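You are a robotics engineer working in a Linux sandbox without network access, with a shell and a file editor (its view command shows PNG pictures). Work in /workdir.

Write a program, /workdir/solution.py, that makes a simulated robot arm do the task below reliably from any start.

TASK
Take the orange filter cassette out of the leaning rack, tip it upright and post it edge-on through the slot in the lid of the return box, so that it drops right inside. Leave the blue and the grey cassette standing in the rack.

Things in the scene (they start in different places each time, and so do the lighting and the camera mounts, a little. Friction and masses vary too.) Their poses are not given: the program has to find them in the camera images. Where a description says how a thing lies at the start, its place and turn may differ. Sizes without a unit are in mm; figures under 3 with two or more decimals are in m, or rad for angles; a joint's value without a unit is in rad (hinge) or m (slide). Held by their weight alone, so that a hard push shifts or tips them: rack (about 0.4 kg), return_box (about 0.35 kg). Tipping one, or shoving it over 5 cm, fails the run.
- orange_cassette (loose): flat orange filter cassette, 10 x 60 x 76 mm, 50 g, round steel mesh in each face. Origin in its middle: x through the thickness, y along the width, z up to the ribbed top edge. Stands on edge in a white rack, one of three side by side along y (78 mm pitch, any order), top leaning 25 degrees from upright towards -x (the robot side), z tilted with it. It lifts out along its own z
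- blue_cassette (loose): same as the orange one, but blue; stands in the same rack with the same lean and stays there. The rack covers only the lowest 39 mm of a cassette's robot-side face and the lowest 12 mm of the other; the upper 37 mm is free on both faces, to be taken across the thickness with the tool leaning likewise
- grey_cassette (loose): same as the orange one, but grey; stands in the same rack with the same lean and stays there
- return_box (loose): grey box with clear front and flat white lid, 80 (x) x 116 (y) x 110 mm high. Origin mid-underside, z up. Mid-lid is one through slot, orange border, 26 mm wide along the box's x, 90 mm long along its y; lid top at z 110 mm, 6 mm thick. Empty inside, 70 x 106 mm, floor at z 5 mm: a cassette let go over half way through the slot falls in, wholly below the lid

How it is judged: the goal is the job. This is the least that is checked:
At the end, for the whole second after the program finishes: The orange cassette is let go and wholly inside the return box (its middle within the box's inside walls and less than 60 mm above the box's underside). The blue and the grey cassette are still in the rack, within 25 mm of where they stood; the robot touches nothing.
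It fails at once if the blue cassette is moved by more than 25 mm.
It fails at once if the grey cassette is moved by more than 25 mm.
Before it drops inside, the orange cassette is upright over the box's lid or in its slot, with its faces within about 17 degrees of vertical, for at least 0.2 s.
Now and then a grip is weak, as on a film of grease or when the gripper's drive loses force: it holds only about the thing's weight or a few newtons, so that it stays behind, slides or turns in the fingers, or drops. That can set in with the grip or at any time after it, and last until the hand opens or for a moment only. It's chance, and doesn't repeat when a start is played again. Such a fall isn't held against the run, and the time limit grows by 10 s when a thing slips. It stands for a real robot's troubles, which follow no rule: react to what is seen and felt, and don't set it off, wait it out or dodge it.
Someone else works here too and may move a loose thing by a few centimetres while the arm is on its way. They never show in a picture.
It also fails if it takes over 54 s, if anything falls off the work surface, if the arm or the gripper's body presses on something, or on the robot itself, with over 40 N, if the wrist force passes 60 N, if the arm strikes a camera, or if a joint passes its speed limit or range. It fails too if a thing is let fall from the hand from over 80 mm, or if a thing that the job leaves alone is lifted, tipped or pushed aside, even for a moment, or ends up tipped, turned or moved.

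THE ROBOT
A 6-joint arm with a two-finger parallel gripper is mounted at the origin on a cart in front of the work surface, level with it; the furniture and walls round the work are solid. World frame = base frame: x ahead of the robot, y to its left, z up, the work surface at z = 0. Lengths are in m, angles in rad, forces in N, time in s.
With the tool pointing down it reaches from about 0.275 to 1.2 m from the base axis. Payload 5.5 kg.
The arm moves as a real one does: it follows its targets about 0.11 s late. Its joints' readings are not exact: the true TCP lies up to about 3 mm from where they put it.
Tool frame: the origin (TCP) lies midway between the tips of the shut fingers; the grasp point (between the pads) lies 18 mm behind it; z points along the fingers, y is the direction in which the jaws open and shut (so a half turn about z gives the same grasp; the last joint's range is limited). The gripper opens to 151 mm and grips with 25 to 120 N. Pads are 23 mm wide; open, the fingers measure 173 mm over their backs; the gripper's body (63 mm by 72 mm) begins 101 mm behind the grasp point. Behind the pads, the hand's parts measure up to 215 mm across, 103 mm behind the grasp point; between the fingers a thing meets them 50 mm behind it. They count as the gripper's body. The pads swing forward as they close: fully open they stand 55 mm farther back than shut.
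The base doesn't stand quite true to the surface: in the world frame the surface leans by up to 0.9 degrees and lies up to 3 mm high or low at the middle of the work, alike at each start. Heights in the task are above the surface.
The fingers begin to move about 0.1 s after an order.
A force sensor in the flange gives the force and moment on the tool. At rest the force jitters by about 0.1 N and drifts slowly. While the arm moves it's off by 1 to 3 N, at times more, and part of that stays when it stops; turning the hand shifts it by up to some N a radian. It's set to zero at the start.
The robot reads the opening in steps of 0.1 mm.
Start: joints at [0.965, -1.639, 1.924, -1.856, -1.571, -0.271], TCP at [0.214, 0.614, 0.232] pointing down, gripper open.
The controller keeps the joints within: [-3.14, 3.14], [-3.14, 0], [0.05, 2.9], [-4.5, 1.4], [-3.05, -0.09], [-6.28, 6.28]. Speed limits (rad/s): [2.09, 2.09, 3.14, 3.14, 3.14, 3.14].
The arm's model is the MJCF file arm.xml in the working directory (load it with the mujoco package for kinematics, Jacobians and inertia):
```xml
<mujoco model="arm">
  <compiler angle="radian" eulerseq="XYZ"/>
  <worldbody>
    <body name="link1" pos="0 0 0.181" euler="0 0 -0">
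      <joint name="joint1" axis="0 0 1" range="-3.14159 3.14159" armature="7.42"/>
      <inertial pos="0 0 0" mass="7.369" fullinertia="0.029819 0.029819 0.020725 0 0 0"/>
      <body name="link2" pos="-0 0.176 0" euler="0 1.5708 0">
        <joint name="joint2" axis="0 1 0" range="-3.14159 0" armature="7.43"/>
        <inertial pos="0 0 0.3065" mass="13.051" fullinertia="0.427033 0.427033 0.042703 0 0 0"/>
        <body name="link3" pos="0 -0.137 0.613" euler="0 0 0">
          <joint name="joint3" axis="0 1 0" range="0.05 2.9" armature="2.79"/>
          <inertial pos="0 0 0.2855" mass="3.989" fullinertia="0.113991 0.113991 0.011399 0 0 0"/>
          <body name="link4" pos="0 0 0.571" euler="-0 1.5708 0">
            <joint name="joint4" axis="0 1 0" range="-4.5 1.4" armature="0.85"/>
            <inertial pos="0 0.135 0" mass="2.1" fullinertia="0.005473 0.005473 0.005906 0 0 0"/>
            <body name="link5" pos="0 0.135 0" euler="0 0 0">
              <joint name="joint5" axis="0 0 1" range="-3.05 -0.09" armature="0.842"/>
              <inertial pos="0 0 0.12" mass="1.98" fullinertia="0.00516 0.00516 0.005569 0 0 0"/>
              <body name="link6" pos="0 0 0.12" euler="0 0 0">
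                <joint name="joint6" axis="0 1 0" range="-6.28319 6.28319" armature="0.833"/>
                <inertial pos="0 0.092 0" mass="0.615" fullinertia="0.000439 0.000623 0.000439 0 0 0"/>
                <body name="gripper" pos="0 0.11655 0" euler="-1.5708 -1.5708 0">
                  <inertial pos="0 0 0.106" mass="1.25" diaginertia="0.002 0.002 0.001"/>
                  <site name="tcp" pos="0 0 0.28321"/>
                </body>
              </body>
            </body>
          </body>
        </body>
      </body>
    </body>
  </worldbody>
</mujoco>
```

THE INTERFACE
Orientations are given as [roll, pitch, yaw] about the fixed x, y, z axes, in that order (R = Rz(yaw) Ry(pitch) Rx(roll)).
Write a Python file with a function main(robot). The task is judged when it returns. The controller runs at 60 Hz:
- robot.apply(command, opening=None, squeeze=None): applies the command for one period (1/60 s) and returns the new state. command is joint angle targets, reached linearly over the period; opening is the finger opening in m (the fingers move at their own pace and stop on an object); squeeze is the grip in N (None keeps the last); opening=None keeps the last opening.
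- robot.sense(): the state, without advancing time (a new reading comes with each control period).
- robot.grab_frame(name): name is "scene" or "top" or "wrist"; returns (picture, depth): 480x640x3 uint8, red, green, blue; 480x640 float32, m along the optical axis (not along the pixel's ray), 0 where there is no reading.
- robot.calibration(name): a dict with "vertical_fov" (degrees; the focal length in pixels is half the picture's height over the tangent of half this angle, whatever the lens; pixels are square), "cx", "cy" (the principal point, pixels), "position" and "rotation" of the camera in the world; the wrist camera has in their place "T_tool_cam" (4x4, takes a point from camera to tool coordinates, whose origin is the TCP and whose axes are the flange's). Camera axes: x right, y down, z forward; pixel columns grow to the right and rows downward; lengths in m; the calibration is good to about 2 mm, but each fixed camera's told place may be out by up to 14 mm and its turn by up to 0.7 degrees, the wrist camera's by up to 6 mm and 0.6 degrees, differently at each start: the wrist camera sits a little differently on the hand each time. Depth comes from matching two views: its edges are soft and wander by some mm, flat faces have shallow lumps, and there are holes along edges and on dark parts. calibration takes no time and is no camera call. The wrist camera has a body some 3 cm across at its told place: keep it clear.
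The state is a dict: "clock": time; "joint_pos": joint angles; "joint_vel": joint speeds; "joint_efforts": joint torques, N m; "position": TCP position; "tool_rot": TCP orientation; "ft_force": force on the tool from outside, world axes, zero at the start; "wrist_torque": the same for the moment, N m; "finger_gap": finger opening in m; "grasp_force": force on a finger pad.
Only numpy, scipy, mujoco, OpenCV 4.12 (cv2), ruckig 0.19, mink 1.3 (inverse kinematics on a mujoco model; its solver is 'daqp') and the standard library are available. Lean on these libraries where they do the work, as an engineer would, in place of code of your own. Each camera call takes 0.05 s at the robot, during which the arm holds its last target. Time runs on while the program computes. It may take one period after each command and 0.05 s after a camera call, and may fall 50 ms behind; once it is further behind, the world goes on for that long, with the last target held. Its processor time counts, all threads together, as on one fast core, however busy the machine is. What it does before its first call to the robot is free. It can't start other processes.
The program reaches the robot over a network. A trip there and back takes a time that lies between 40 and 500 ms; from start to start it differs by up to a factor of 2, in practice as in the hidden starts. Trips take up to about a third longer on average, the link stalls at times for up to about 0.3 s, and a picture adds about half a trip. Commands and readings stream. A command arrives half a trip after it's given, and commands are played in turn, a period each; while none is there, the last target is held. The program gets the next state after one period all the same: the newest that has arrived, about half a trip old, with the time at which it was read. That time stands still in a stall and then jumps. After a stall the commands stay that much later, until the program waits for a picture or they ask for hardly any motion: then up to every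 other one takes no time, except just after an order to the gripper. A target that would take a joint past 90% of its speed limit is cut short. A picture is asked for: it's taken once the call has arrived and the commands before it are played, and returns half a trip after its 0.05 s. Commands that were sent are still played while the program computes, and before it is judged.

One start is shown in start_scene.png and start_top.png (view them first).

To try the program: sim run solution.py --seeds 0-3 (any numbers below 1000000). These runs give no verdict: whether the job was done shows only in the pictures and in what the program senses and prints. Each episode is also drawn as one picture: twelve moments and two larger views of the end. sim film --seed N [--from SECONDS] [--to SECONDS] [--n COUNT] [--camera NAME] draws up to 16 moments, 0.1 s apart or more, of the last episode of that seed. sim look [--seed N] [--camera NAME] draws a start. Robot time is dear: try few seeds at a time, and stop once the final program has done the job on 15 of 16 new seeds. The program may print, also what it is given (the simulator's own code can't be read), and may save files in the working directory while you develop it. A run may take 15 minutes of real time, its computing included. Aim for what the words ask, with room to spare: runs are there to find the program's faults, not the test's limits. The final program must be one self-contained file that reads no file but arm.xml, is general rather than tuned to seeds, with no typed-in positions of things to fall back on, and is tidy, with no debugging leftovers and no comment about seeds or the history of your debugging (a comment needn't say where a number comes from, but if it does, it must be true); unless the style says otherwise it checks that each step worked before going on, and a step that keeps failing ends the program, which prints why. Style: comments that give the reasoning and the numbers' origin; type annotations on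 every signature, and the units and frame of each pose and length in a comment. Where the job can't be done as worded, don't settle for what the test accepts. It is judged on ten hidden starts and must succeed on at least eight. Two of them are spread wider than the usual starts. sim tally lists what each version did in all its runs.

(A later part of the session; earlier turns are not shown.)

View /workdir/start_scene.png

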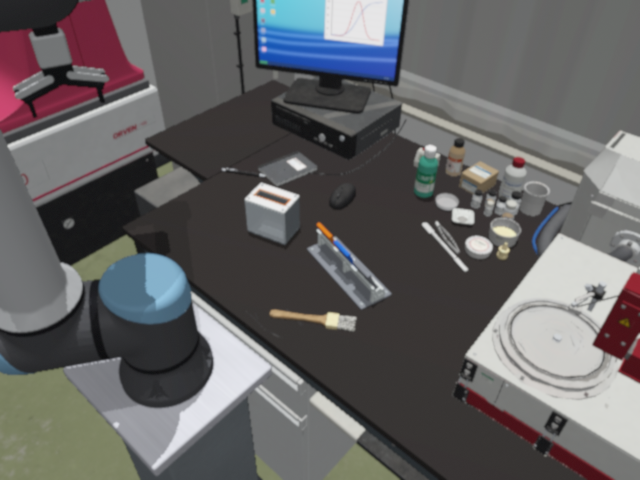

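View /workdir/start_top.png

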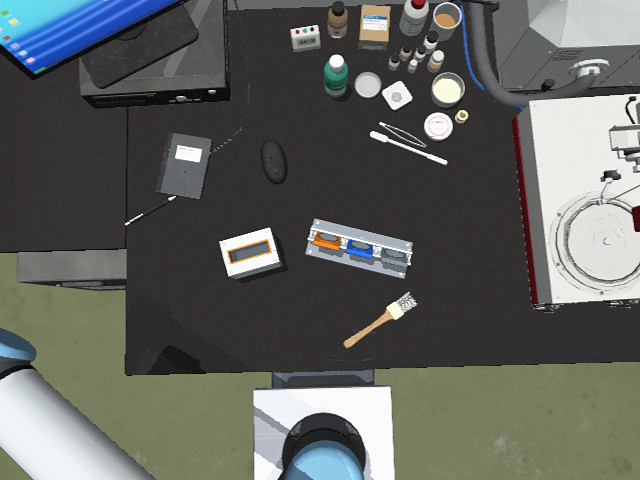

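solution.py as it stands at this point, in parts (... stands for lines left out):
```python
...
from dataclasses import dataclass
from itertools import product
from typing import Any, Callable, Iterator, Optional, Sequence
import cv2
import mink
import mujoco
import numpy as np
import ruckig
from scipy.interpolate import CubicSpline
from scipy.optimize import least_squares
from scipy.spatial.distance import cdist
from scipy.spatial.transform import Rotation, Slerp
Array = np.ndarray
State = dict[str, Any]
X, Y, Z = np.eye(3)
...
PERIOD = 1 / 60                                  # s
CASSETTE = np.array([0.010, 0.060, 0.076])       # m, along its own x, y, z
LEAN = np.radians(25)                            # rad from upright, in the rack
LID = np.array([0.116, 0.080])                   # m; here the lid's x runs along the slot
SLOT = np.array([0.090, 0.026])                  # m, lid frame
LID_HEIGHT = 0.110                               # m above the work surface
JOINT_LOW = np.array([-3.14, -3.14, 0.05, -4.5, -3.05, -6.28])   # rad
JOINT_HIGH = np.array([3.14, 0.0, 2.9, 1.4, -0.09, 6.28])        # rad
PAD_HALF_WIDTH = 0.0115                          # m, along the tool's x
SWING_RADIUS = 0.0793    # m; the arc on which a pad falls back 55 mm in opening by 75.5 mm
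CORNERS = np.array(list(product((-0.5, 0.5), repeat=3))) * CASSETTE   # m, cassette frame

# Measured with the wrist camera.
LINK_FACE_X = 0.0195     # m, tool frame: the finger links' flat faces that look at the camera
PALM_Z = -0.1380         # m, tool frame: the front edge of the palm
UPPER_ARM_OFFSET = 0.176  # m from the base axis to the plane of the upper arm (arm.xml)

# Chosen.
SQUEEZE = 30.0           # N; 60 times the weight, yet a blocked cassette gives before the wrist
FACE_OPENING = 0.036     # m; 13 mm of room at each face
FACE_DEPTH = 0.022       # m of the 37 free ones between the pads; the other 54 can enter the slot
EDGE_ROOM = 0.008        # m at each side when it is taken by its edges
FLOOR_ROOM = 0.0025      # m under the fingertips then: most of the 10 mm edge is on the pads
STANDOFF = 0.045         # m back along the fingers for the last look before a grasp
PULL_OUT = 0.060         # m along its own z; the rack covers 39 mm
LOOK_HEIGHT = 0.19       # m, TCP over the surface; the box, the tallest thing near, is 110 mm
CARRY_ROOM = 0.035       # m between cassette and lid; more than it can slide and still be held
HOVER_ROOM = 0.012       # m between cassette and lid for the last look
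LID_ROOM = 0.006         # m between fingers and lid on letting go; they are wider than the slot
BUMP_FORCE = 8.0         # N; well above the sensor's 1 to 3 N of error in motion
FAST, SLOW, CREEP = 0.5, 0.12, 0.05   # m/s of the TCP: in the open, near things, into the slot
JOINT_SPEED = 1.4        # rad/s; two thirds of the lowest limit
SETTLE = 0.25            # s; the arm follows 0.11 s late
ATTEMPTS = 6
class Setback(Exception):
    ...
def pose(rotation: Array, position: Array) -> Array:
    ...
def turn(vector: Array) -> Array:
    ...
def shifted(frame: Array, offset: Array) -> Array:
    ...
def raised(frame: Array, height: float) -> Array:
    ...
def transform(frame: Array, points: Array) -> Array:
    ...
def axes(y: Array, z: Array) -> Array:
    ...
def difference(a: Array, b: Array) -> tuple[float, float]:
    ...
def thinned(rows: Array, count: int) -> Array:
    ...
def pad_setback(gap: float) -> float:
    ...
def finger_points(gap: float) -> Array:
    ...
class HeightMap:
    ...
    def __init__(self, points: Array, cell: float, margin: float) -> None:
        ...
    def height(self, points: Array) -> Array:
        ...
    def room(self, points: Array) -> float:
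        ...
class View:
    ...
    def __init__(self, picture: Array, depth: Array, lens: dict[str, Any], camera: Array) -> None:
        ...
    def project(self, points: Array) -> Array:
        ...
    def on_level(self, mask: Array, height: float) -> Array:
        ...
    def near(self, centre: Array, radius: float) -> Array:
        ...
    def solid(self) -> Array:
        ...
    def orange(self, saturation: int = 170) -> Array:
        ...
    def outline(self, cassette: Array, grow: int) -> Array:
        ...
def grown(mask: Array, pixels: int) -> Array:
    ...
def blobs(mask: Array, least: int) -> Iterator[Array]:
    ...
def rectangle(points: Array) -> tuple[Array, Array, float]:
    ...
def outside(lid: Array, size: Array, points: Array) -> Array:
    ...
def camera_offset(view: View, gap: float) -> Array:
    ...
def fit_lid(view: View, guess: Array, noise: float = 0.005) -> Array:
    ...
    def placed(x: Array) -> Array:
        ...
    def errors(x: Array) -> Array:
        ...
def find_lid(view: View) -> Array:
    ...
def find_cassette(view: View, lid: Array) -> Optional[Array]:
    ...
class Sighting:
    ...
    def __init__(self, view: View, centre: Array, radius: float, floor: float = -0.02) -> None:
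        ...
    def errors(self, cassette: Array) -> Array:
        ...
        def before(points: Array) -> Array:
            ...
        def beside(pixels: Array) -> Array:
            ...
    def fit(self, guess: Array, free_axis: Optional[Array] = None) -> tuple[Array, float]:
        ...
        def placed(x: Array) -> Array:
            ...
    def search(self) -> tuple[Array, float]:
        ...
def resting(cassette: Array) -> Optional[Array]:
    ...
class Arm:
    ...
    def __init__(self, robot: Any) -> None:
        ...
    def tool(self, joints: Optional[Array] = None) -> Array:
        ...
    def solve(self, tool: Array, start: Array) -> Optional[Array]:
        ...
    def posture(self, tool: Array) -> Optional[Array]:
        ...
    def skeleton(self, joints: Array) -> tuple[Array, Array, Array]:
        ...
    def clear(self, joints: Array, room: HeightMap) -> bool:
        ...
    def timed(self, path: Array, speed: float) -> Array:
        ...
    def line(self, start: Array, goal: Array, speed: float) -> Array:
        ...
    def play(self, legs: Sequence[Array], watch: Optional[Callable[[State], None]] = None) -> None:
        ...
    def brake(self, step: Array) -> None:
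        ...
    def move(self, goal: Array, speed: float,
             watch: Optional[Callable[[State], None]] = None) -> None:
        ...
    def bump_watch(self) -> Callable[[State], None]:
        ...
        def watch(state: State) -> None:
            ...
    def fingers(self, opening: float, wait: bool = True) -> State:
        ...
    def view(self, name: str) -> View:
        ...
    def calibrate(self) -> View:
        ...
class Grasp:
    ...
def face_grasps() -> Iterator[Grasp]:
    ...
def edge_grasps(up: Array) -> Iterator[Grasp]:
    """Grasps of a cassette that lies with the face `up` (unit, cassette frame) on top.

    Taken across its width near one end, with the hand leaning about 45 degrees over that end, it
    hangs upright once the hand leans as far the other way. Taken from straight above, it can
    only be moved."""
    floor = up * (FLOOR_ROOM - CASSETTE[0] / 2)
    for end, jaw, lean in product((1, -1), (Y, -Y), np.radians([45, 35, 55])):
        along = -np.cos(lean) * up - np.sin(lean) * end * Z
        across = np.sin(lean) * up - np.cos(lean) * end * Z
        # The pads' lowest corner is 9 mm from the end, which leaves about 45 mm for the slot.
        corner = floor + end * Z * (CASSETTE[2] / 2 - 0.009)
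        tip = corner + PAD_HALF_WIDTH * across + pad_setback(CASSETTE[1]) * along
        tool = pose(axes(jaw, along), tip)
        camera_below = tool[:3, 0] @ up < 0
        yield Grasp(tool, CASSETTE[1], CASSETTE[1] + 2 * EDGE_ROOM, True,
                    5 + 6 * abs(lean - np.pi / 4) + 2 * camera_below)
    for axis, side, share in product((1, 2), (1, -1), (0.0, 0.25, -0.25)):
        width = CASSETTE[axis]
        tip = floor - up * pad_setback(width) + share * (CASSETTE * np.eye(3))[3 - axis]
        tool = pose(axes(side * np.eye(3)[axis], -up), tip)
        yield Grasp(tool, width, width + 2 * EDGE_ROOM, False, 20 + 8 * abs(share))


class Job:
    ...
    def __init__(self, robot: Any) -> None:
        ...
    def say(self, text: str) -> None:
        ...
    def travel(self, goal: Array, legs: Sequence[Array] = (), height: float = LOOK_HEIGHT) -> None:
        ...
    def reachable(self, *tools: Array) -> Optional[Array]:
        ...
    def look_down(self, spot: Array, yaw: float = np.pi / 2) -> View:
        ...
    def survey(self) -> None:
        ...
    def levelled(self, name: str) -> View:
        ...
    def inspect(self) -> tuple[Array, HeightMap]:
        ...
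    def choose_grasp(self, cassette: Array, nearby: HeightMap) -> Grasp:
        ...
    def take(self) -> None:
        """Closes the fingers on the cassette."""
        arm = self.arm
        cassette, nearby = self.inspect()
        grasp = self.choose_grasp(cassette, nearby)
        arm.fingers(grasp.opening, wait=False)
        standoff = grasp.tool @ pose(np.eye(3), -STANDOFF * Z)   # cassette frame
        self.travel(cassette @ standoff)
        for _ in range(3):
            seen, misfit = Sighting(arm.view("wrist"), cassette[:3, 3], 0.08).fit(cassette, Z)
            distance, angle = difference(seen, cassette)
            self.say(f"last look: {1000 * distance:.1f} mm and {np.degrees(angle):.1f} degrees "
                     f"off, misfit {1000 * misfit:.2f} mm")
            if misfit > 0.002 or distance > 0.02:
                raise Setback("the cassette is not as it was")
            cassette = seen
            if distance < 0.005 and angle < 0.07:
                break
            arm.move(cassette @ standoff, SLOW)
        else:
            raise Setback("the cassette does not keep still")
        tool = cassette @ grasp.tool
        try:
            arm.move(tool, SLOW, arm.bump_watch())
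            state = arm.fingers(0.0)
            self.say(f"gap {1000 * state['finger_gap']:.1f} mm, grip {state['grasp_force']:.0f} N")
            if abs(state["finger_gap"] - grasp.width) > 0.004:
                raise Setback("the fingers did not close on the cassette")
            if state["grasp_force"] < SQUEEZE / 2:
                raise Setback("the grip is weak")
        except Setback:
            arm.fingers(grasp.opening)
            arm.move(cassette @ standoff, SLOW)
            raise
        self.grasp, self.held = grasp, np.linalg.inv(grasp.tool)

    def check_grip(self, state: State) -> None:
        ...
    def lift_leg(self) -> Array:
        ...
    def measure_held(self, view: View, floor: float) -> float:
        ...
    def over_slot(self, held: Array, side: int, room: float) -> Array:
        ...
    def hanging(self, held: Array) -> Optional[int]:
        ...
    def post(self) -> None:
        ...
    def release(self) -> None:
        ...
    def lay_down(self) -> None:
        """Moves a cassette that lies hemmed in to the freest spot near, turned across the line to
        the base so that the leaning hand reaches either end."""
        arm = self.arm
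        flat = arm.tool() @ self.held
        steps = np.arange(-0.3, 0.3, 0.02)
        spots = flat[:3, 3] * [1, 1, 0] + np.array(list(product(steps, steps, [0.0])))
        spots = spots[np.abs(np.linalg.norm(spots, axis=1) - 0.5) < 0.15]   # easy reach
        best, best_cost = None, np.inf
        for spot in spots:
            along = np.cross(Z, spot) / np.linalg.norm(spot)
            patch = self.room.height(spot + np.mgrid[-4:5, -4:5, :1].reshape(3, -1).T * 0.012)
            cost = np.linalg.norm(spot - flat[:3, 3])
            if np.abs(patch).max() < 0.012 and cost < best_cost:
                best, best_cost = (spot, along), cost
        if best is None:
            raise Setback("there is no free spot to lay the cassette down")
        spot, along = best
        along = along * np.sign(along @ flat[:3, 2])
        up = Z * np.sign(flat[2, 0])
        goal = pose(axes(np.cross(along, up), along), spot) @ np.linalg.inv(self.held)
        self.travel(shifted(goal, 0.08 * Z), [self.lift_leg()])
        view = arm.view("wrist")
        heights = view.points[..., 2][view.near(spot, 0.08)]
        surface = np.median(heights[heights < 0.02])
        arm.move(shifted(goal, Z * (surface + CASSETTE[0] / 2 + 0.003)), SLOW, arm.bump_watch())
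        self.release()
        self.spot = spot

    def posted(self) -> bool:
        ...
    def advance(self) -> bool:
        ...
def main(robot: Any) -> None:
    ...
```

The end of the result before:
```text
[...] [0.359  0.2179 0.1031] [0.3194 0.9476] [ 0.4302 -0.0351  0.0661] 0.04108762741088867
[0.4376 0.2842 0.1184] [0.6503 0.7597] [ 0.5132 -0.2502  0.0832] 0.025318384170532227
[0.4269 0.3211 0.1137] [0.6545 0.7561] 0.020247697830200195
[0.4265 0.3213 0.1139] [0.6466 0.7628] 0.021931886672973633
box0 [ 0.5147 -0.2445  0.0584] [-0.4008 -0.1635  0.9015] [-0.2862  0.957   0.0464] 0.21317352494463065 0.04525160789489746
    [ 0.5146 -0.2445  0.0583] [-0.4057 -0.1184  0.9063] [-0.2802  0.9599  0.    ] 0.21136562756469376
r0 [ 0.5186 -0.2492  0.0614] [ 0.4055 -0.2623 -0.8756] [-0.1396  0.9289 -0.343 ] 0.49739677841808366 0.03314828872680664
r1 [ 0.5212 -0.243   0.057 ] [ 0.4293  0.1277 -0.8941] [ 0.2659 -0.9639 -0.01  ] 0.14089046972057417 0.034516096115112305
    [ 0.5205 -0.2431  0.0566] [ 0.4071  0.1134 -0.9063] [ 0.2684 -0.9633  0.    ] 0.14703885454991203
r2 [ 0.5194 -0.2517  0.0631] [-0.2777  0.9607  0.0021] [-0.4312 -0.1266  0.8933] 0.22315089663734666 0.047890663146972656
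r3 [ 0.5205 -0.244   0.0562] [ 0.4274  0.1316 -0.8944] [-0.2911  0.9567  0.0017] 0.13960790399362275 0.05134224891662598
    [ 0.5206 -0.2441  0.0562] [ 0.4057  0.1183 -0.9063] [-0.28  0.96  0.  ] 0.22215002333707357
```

```bash
cd /workdir; cat > tail_rec.py <<'E'

_main=main
class Rec:
    def __init__(s,r): s.r=r; s.log=[]; s.st=[]
    def __getattr__(s,n): return getattr(s.r,n)
    def apply(s,q,**k):
        st=s.r.apply(q,**k); s.st.append((st['clock'],st['finger_gap'],st['grasp_force'],*st['ft_force'],*st['position'])); return st
    def grab_frame(s,n):
        f=s.r.grab_frame(n); s.log.append((n,f,s.r.calibration(n),s.r.sense())); return f
def main(robot):
    import pickle,os
    r=Rec(robot)
    try: _main(r)
    finally:
        n='d/r_%d.pkl'%int(abs(robot.calibration('top')['position'][0])*1e6%1e5); pickle.dump((r.log,np.array(r.st)),open(n,'wb')); print(n)
E
cat > show.py <<'E'
import sys,pickle,cv2,numpy as np
log,st=pickle.load(open(sys.argv[1],'rb'))
A=[]
for n,f,c,s in log:
    if n=='scene':continue
    im=np.ascontiguousarray(f[0][:400,120:520,::-1]);cv2.putText(im,'%.1f'%s['clock'],(5,20),0,.7,(0,0,255),2);A.append(im)
while len(A)%5:A.append(A[0]*0)
cv2.imwrite('m.png',np.vstack([np.hstack(A[i:i+5]) for i in range(0,len(A),5)]))
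E
cat solution.py tail_rec.py > dev.py; sim run dev.py --seeds 4-5
```

```text
seed 4: ran (16.66 s, 0.23 s of it while the program computed)
  peaks (forces smoothed over 0.04 s; joint_speed as a share of its limit): {'wrist_N': 6.39, 'joint_speed': 0.46}
  printed:
      0.6 s  box at [0.449 0.207 0.107], cassette at [ 0.583 -0.069  0.071]
    wrist camera corrected by [-1.2 -0.6 -5.5] mm
      3.6 s  cassette at [ 0.602 -0.074  0.057], faces 25 degrees from vertical, misfit 0.12 mm
      5.6 s  last look: 1.5 mm and 0.2 degrees off, misfit 0.19 mm
      7.0 s  gap 8.2 mm, grip 30 N
      8.3 s  in the hand: moved 1.0 mm, misfit 0.18 mm
     10.6 s  in the hand: moved 0.5 mm, misfit 0.18 mm
     10.6 s  slot: 20.2 mm and 0.5 degrees off
     11.5 s  in the hand: moved 0.5 mm, misfit 0.18 mm
     11.5 s  slot: 0.4 mm and 0.9 degrees off
     13.2 s  letting go 48 mm into the slot
     15.3 s  done: the orange cassette is in the return box
    d/r_41468.pkl
seed 5: ran (17.52 s, 0.17 s of it while the program computed)
  peaks (forces smoothed over 0.04 s; joint_speed as a share of its limit): {'wrist_N': 5.09, 'joint_speed': 0.49}
  printed:
      0.8 s  box at [0.567 0.173 0.105], cassette at [ 0.56  -0.217  0.078]
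    wrist camera corrected by [-4.5 -1.9 -2.9] mm
      4.2 s  cassette at [ 0.572 -0.223  0.056], faces 25 degrees from vertical, misfit 0.12 mm
      6.1 s  last look: 2.7 mm and 0.2 degrees off, misfit 0.21 mm
      7.6 s  gap 8.1 mm, grip 31 N
      8.9 s  in the hand: moved 1.8 mm, misfit 0.18 mm
     11.3 s  in the hand: moved 0.3 mm, misfit 0.21 mm
     11.3 s  slot: 16.1 mm and 3.4 degrees off
     12.4 s  in the hand: moved 0.2 mm, misfit 0.20 mm
     12.4 s  slot: 0.5 mm and 0.2 degrees off
     14.0 s  letting go 49 mm into the slot
     16.1 s  done: the orange cassette is in the return box
    d/r_18503.pkl
seed 4 drawn, picture: /workdir/pics/film_5_4.png
seed 5 drawn, picture: /workdir/pics/film_5_5.png
2 run
```

```bash
cd /workdir; python show.py d/r_41468.pkl; python -c "
import pickle,numpy as np
np.set_printoptions(precision=4,suppress=True,linewidth=150)
l,st=pickle.load(open('d/r_41468.pkl','rb'))
print(st[(st[:,0]>6.2)&(st[:,0]<8.2)][::4])"
```

View /workdir/m.png

View /workdir/pics/film_5_4.png

```text
[[ 6.2167  0.036   0.      0.8593  0.2417 -0.3075  0.5876 -0.0711  0.0871]
 [ 6.275   0.036   0.      0.2189 -0.6382 -1.6909  0.5902 -0.0715  0.081 ]
 [ 6.3417  0.036   0.      0.4814 -0.7338 -2.3168  0.5923 -0.0718  0.0756]
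 [ 6.4167  0.036   0.      0.6616 -0.7265 -1.4652  0.5935 -0.0719  0.0727]
 [ 6.4833  0.036   0.      0.0814 -0.0877 -1.4279  0.5938 -0.072   0.0721]
 [ 6.55    0.036   0.      0.1259 -0.2646 -0.9256  0.594  -0.072   0.072 ]
 [ 6.6083  0.036   0.      0.0087 -0.1071 -0.4882  0.5941 -0.0721  0.072 ]
 [ 6.6833  0.036   0.     -0.0446 -0.1834 -0.6691  0.5941 -0.0721  0.072 ]
 [ 6.75    0.0296  0.      0.3498 -0.1971 -0.9626  0.5941 -0.0721  0.0721]
 [ 6.8083  0.0204  0.      0.1989 -0.2364 -0.7791  0.5941 -0.0721  0.0721]
 [ 6.8667  0.011   0.      0.3202 -0.4141 -0.6889  0.5941 -0.0721  0.0721]
 [ 6.9333  0.0082 30.385  -0.6422  0.2888  3.6065  0.5944 -0.0722  0.0725]
 [ 7.0083  0.0082 30.4001 -0.7805  0.0507  3.6816  0.5944 -0.0722  0.0725]
 [ 7.0833  0.0082 30.392  -0.7573  0.0038  3.5863  0.5944 -0.0722  0.0725]
 [ 7.15    0.0082 30.391  -0.8038 -0.141   3.8913  0.5944 -0.0722  0.0725]
 [ 7.2083  0.0082 30.3905 -0.8819 -0.2033  3.7188  0.5944 -0.0722  0.0725]
 [ 7.2833  0.0082 30.3599 -0.5859 -0.1205  3.3074  0.5944 -0.0722  0.0725]
 [ 7.35    0.0082 29.6947  1.6095 -0.4439 -1.6408  0.5941 -0.0722  0.0725]
 [ 7.4167  0.0082 29.7014  1.5091 -0.1606 -3.0844  0.5931 -0.0719  0.0739]
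 [ 7.475   0.0082 29.7056  1.721  -0.3872 -2.7655  0.5913 -0.0716  0.0774]
 [ 7.55    0.0082 29.7287  0.9552  0.0828 -1.2695  0.5882 -0.071   0.0844]
 [ 7.6167  0.0082 29.7354  0.6658 -0.0922 -1.7538  0.585  -0.0705  0.0914]
 [ 7.6833  0.0082 29.7359  0.6327 -0.3667 -1.8378  0.5818 -0.0699  0.0987]
 [ 7.7333  0.0082 29.7357  0.7437 -0.0759 -1.8704  0.5793 -0.0695  0.1042]
 [ 7.8167  0.0082 29.7361  1.342  -0.4198 -1.8034  0.5752 -0.0688  0.1132]
 [ 7.8667  0.0082 29.7384  1.3     0.6745 -0.8105  0.5729 -0.0684  0.1183]
 [ 7.95    0.0082 29.7405 -0.0988  1.4355 -0.7507  0.5704 -0.0679  0.1243]
 [ 8.0083  0.0082 29.7392  0.4925  0.6957 -1.3177  0.5697 -0.0678  0.126 ]]
```

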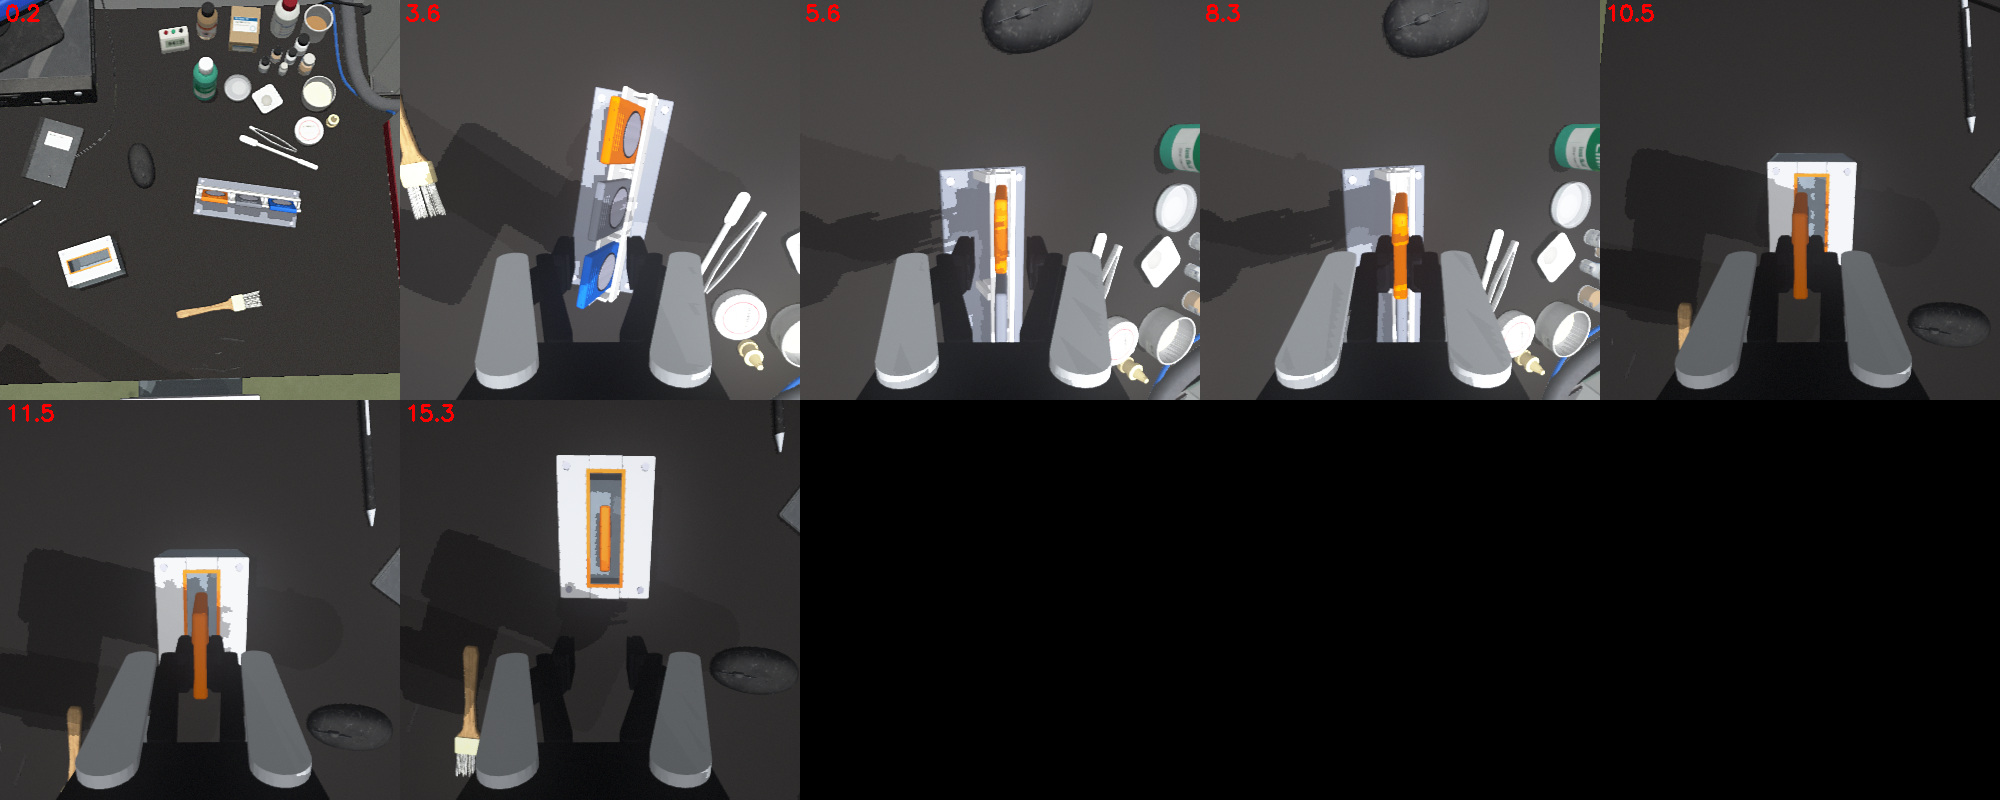

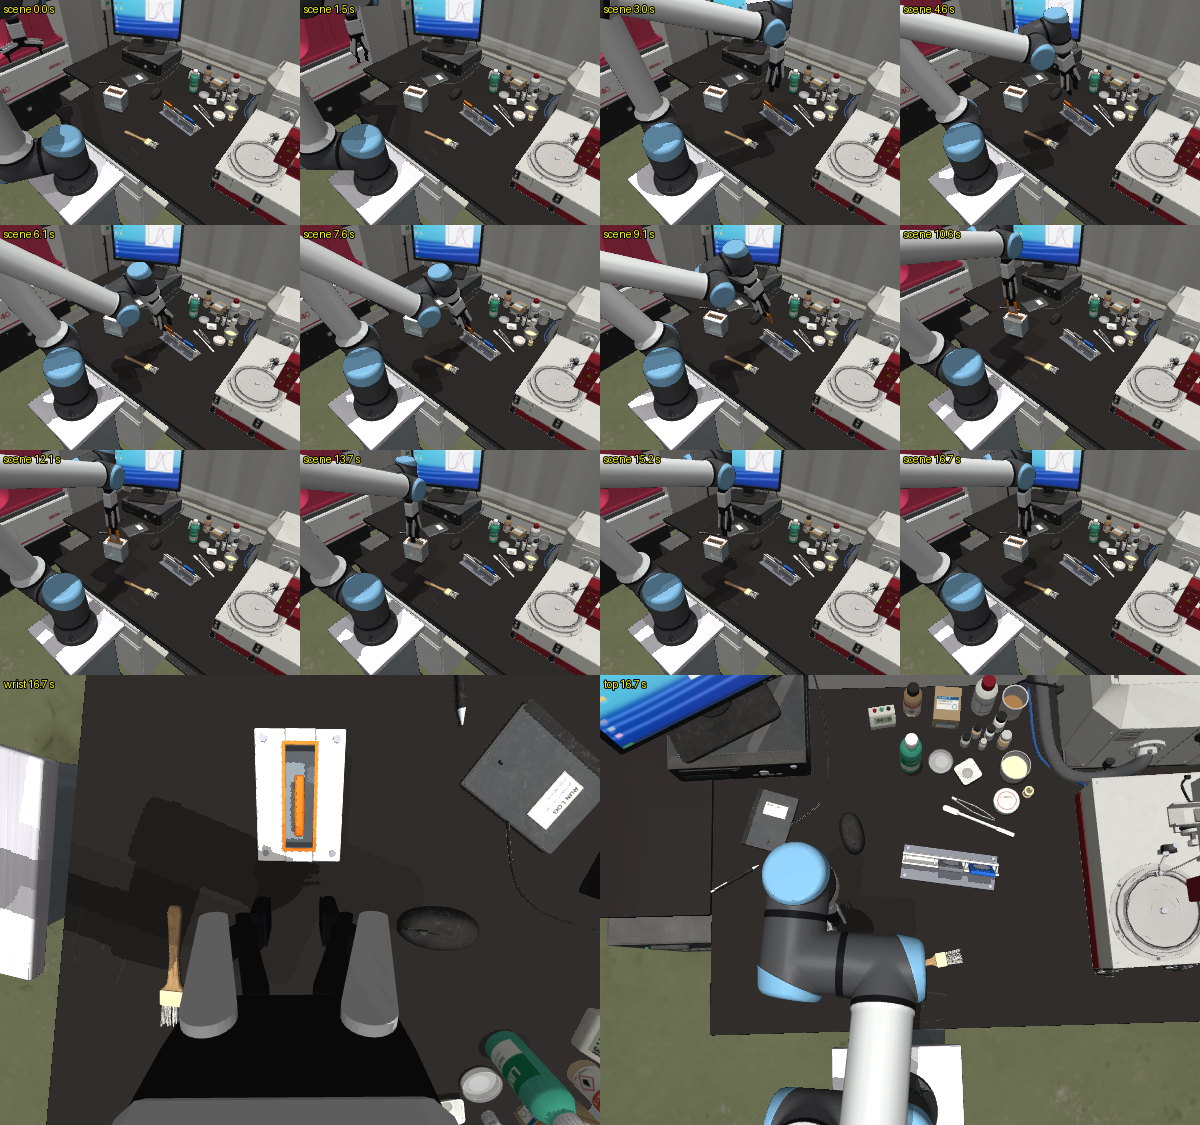

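```bash
cd /workdir; cat > tail_cal.py <<'E'

def main(robot):
    job=Job(robot); job.survey(); arm=job.arm
    for yaw in (np.pi/2,-np.pi/2+.01,np.pi/2):
        job.look_down(job.lid[:3,3],yaw); l=fit_lid(arm.view('wrist'),job.lid); print('lid',yaw,l[:3,3].round(4),arm.joints.round(2))
    spot=np.array([.52,.07,0])
    for gap,lean in ((0.002,0),(.06,0),(.06,45),(.06,-45)):
        R=turn(Z*np.pi/2)@axes(-Y,-Z)@turn(Y*np.radians(lean))
        arm.fingers(gap,wait=False)
        T=pose(R,spot); job.travel(shifted(T,-.05*R[:,2]),height=.1)
        v=arm.view('wrist'); h=v.points[...,2][v.near(spot,.04)&v.solid()]; s=np.median(h[abs(h)<.012])
        low=transform(T,finger_points(gap))[:,2].min()
        T=shifted(T,Z*(s-low)); arm.move(shifted(T,Z*.006),SLOW)
        for i in range(15): st=robot.apply(arm.joints)
        f0=st['ft_force']
        for hh in np.arange(.006,-.007,-.003/60):
            arm.joints=arm.solve(shifted(T,Z*hh),arm.joints); st=robot.apply(arm.joints)
            if st['ft_force'][2]-f0[2]>2.5:break
        print(gap,lean,'surface',s,'camz',R[2,0],'contact at model height',st['position'][2]-T[2,3],st['ft_force']-f0)
        arm.move(shifted(T,Z*.05),SLOW)
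E
cat solution.py tail_cal.py > dev.py; sim run dev.py --seeds 2
```

```text
seed 2: stopped at 32.50 s: the program stopped with an error, or used up its computing time (32.5 s, 0.07 s of it while the program computed)
  peaks (forces smoothed over 0.04 s; joint_speed as a share of its limit): {'wrist_N': 47.38, 'joint_speed': 0.52}; upsets: ['return_box was moved 19 mm at 4.1 s']
  printed:
    numpy/_core/fromnumeric.py:3860: RuntimeWarning: Mean of empty slice.
      return _methods._mean(a, axis=axis, dtype=dtype,
    numpy/_core/_methods.py:144: RuntimeWarning: invalid value encountered in divide
      ret = ret.dtype.type(ret / rcount)
    Traceback (most recent call last):
      File "/workdir/dev.py", line 979, in main
        T=shifted(T,Z*(s-low)); arm.move(shifted(T,Z*.006),SLOW)
                                ~~~~~~~~^^^^^^^^^^^^^^^^^^^^^^^^
      File "/workdir/dev.py", line 534, in move
        self.play([self.line(self.joints, goal, speed)], watch)
                   ~~~~~~~~~^^^^^^^^^^^^^^^^^^^^^^^^^^
      File "/workdir/dev.py", line 494, in line
        shares = np.linspace(0, 1, 3 + int(distance / 0.015 + angle / 0.1))[1:]
                                       ~~~^^^^^^^^^^^^^^^^^^^^^^^^^^^^^^^^
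    ValueError: cannot convert float NaN to integer
      0.6 s  box at [0.504 0.28  0.107], cassette at [ 0.563 -0.189  0.076]
    wrist camera corrected by [ 3.9 -1.7 -2. ] mm
    lid 1.5707963267948966 [0.4965 0.278  0.1128] [ 0.05 -1.82  2.15 -1.9  -1.57 -1.52]
    lid -1.5607963267948965 [0.5097 0.2722 0.1133] [ 0.34 -1.66  2.02 -1.93 -1.57 -4.38]
    lid 1.5707963267948966 [0.5133 0.2688 0.1128] [ 0.04 -1.82  2.15 -1.9  -1.57 -1.53]
    0.002 0 surface 0.0015950344 camz 0.0 contact at model height -0.0012827032575750859 [-1.68055217  0.81188193  3.26817203]
    0.06 0 surface 0.001578446 camz 0.0 contact at model height -0.0014026280636899348 [-1.05407935  0.28150543  4.36843127]
    0.06 45 surface -0.0014451093 camz 0.7071067811865475 contact at model height 0.00026679569269295357 [-0.47633605 -0.26863115  2.52929298]
seed 2 drawn, picture: /workdir/pics/film_6_2.png
1 run
```

```bash
cd /workdir; python - <<'E'
s=open('solution.py').read()
def rep(a,b):
    global s
    assert s.count(a)==1,a
    s=s.replace(a,b)
rep("# Measured with the wrist camera.\nLINK_FACE_X = 0.0195","# Measured with the wrist camera and checked by touching the table with the fingertips.\nLINK_FACE_X = 0.0205")
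rep("PALM_Z = -0.1380","PALM_Z = -0.1370")
rep("FLOOR_ROOM = 0.0025      # m under the fingertips then: most of the 10 mm edge is on the pads","FLOOR_ROOM = 0.0035      # m under the fingertips then; the table is hard and the arm is stiff")
rep("""    for end, jaw, lean in product((1, -1), (Y, -Y), np.radians([45, 35, 55])):
""","""    for end, lean in product((1, -1), np.radians([45, 35, 55])):
""")
rep("""        tool = pose(axes(jaw, along), tip)
        camera_below = tool[:3, 0] @ up < 0
        yield Grasp(tool, CASSETTE[1], CASSETTE[1] + 2 * EDGE_ROOM, True,
                    5 + 6 * abs(lean - np.pi / 4) + 2 * camera_below)
""","""        tool = pose(axes(np.cross(along, across), along), tip)   # the camera is on top
        yield Grasp(tool, CASSETTE[1], CASSETTE[1] + 2 * EDGE_ROOM, True,
                    5 + 6 * abs(lean - np.pi / 4))
""")
rep("            state = arm.fingers(0.0)\n","""            # Not fully shut: pads that miss would swing on into what the cassette rests on.
            state = arm.fingers(grasp.width - 0.008)
""")
rep("surface + CASSETTE[0] / 2 + 0.003","surface + CASSETTE[0] / 2 + 0.004")
open('solution.py','w').write(s)
E
wc -l solution.py; cat solution.py tail_rec.py > dev.py; sim run dev.py --seeds 6-11
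```

```text
966 solution.py
seed 6: ran (17.02 s, 0.19 s of it while the program computed)
  peaks (forces smoothed over 0.04 s; joint_speed as a share of its limit): {'wrist_N': 6.88, 'joint_speed': 0.52}
  printed:
      0.5 s  box at [0.482 0.347 0.107], cassette at [ 0.541 -0.121  0.077]
    wrist camera corrected by [-0.  -2.   4.6] mm
      3.8 s  cassette at [ 0.551 -0.123  0.058], faces 25 degrees from vertical, misfit 0.12 mm
      5.6 s  last look: 1.9 mm and 0.8 degrees off, misfit 0.21 mm
      7.1 s  gap 8.1 mm, grip 30 N
      8.3 s  in the hand: moved 0.8 mm, misfit 0.19 mm
     11.0 s  in the hand: moved 0.8 mm, misfit 0.31 mm
     11.0 s  slot: 17.1 mm and 0.7 degrees off
     11.9 s  in the hand: moved 0.5 mm, misfit 0.21 mm
     11.9 s  slot: 0.6 mm and 1.0 degrees off
     13.5 s  letting go 49 mm into the slot
     15.7 s  done: the orange cassette is in the return box
    d/r_22766.pkl
seed 7: ran (17.92 s, 0.18 s of it while the program computed)
  peaks (forces smoothed over 0.04 s; joint_speed as a share of its limit): {'wrist_N': 6.23, 'joint_speed': 0.4}
  printed:
      0.5 s  box at [0.385 0.332 0.107], cassette at [ 0.592 -0.284  0.066]
    wrist camera corrected by [0.3 1.  1.9] mm
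      4.1 s  cassette at [ 0.596 -0.291  0.055], faces 25 degrees from vertical, misfit 0.12 mm
      6.0 s  last look: 2.2 mm and 0.4 degrees off, misfit 0.16 mm
      7.4 s  gap 8.1 mm, grip 31 N
      8.7 s  in the hand: moved 1.1 mm, misfit 0.22 mm
     11.9 s  in the hand: moved 0.2 mm, misfit 0.23 mm
     11.9 s  slot: 17.8 mm and 2.3 degrees off
     12.8 s  in the hand: moved 0.6 mm, misfit 0.23 mm
     12.8 s  slot: 0.5 mm and 1.6 degrees off
     14.5 s  letting go 48 mm into the slot
     16.6 s  done: the orange cassette is in the return box
    d/r_36964.pkl
seed 8: ran (19.41 s, 0.18 s of it while the program computed)
  peaks (forces smoothed over 0.04 s; joint_speed as a share of its limit): {'wrist_N': 6.75, 'joint_speed': 0.56}; upsets: ['return_box was moved 16 mm at 12.5 s']
  printed:
      0.7 s  box at [0.495 0.256 0.107], cassette at [ 0.51  -0.234  0.071]
    wrist camera corrected by [1.7 1.5 1.5] mm
      4.3 s  cassette at [ 0.521 -0.231  0.056], faces 25 degrees from vertical, misfit 0.13 mm
      6.2 s  last look: 2.7 mm and 0.1 degrees off, misfit 0.23 mm
      7.8 s  gap 8.2 mm, grip 30 N
      9.2 s  in the hand: moved 1.1 mm, misfit 0.25 mm
     11.9 s  in the hand: moved 0.5 mm, misfit 0.32 mm
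     11.9 s  slot: 19.6 mm and 2.7 degrees off
     13.0 s  in the hand: moved 0.7 mm, misfit 0.23 mm
     13.0 s  slot: 15.1 mm and 0.5 degrees off
     14.0 s  in the hand: moved 0.2 mm, misfit 0.28 mm
     14.0 s  slot: 0.5 mm and 0.5 degrees off
     15.6 s  letting go 49 mm into the slot
     18.0 s  done: the orange cassette is in the return box
    d/r_17197.pkl
seed 9: ran (47.0 s, 0.54 s of it while the program computed)
  peaks (forces smoothed over 0.04 s; joint_speed as a share of its limit): {'wrist_N': 5.01, 'joint_speed': 0.49}; upsets: ['return_box was moved 22 mm at 6.4 s']
  printed:
      0.7 s  box at [0.459 0.149 0.108], cassette at [ 0.504 -0.018  0.075]
    wrist camera corrected by [-0.2 -2.6  2.6] mm
      3.8 s  cassette at [ 0.5   -0.026  0.059], faces 25 degrees from vertical, misfit 0.15 mm
      5.8 s  last look: 2.4 mm and 0.7 degrees off, misfit 0.21 mm
      7.3 s  gap 8.1 mm, grip 31 N
      8.8 s  in the hand: moved 1.4 mm, misfit 0.19 mm
     11.0 s  in the hand: moved 0.2 mm, misfit 0.17 mm
     11.0 s  slot: 38.2 mm and 1.1 degrees off
     12.1 s  in the hand: moved 0.3 mm, misfit 0.19 mm
     12.1 s  slot: 1.5 mm and 1.4 degrees off
     13.8 s  letting go 49 mm into the slot
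     16.1 s  setback: the cassette does not show inside the box
     19.3 s  box at [0.44  0.139 0.106], cassette at None
     22.0 s  setback: the cassette is nowhere to be seen
     25.1 s  box at [0.439 0.14  0.107], cassette at None
     27.8 s  setback: the cassette is nowhere to be seen
     30.9 s  box at [0.44  0.139 0.107], cassette at None
     33.6 s  setback: the cassette is nowhere to be seen
     36.9 s  box at [0.44  0.14  0.107], cassette at None
     39.7 s  setback: the cassette is nowhere to be seen
     42.8 s  box at [0.44  0.14  0.107], cassette at None
     45.5 s  setback: the cassette is nowhere to be seen
     45.5 s  giving up after 6 attempts: the cassette is nowhere to be seen
    d/r_21176.pkl
seed 10: ran (18.43 s, 0.18 s of it while the program computed)
  peaks (forces smoothed over 0.04 s; joint_speed as a share of its limit): {'wrist_N': 5.44, 'joint_speed': 0.47}
  printed:
      0.6 s  box at [0.506 0.33  0.111], cassette at [ 0.498 -0.269  0.068]
    wrist camera corrected by [ 3.9  3.2 -3.2] mm
      4.2 s  cassette at [ 0.505 -0.283  0.056], faces 25 degrees from vertical, misfit 0.11 mm
      6.2 s  last look: 1.6 mm and 0.9 degrees off, misfit 0.17 mm
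      7.8 s  gap 8.2 mm, grip 31 N
      9.1 s  in the hand: moved 1.1 mm, misfit 0.21 mm
     12.1 s  in the hand: moved 0.7 mm, misfit 0.17 mm
     12.1 s  slot: 20.9 mm and 1.5 degrees off
     13.2 s  in the hand: moved 0.5 mm, misfit 0.19 mm
     13.2 s  slot: 0.2 mm and 0.5 degrees off
     14.9 s  letting go 48 mm into the slot
     17.1 s  done: the orange cassette is in the return box
    d/r_31742.pkl
seed 11: ran (17.87 s, 0.17 s of it while the program computed)
  peaks (forces smoothed over 0.04 s; joint_speed as a share of its limit): {'wrist_N': 3.14, 'joint_speed': 0.47}
  printed:
      0.5 s  box at [0.43  0.296 0.108], cassette at [ 0.492 -0.348  0.071]
    wrist camera corrected by [ 4.9 -2.7 -2. ] mm
      4.3 s  cassette at [ 0.516 -0.354  0.056], faces 25 degrees from vertical, misfit 0.11 mm
      6.1 s  last look: 2.5 mm and 0.1 degrees off, misfit 0.22 mm
      7.5 s  gap 8.1 mm, grip 30 N
      8.8 s  in the hand: moved 1.6 mm, misfit 0.24 mm
     11.8 s  in the hand: moved 0.5 mm, misfit 0.25 mm
     11.8 s  slot: 26.2 mm and 4.5 degrees off
     12.8 s  in the hand: moved 0.0 mm, misfit 0.25 mm
     12.8 s  slot: 0.2 mm and 0.3 degrees off
     14.4 s  letting go 49 mm into the slot
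     16.5 s  done: the orange cassette is in the return box
    d/r_14981.pkl
seed 6 drawn, picture: /workdir/pics/film_12_6.png
seed 7 drawn, picture: /workdir/pics/film_12_7.png
seed 8 drawn, picture: /workdir/pics/film_12_8.png
seed 9 drawn, picture: /workdir/pics/film_12_9.png
seed 10 drawn, picture: /workdir/pics/film_12_10.png
seed 11 drawn, picture: /workdir/pics/film_12_11.png
6 run
```

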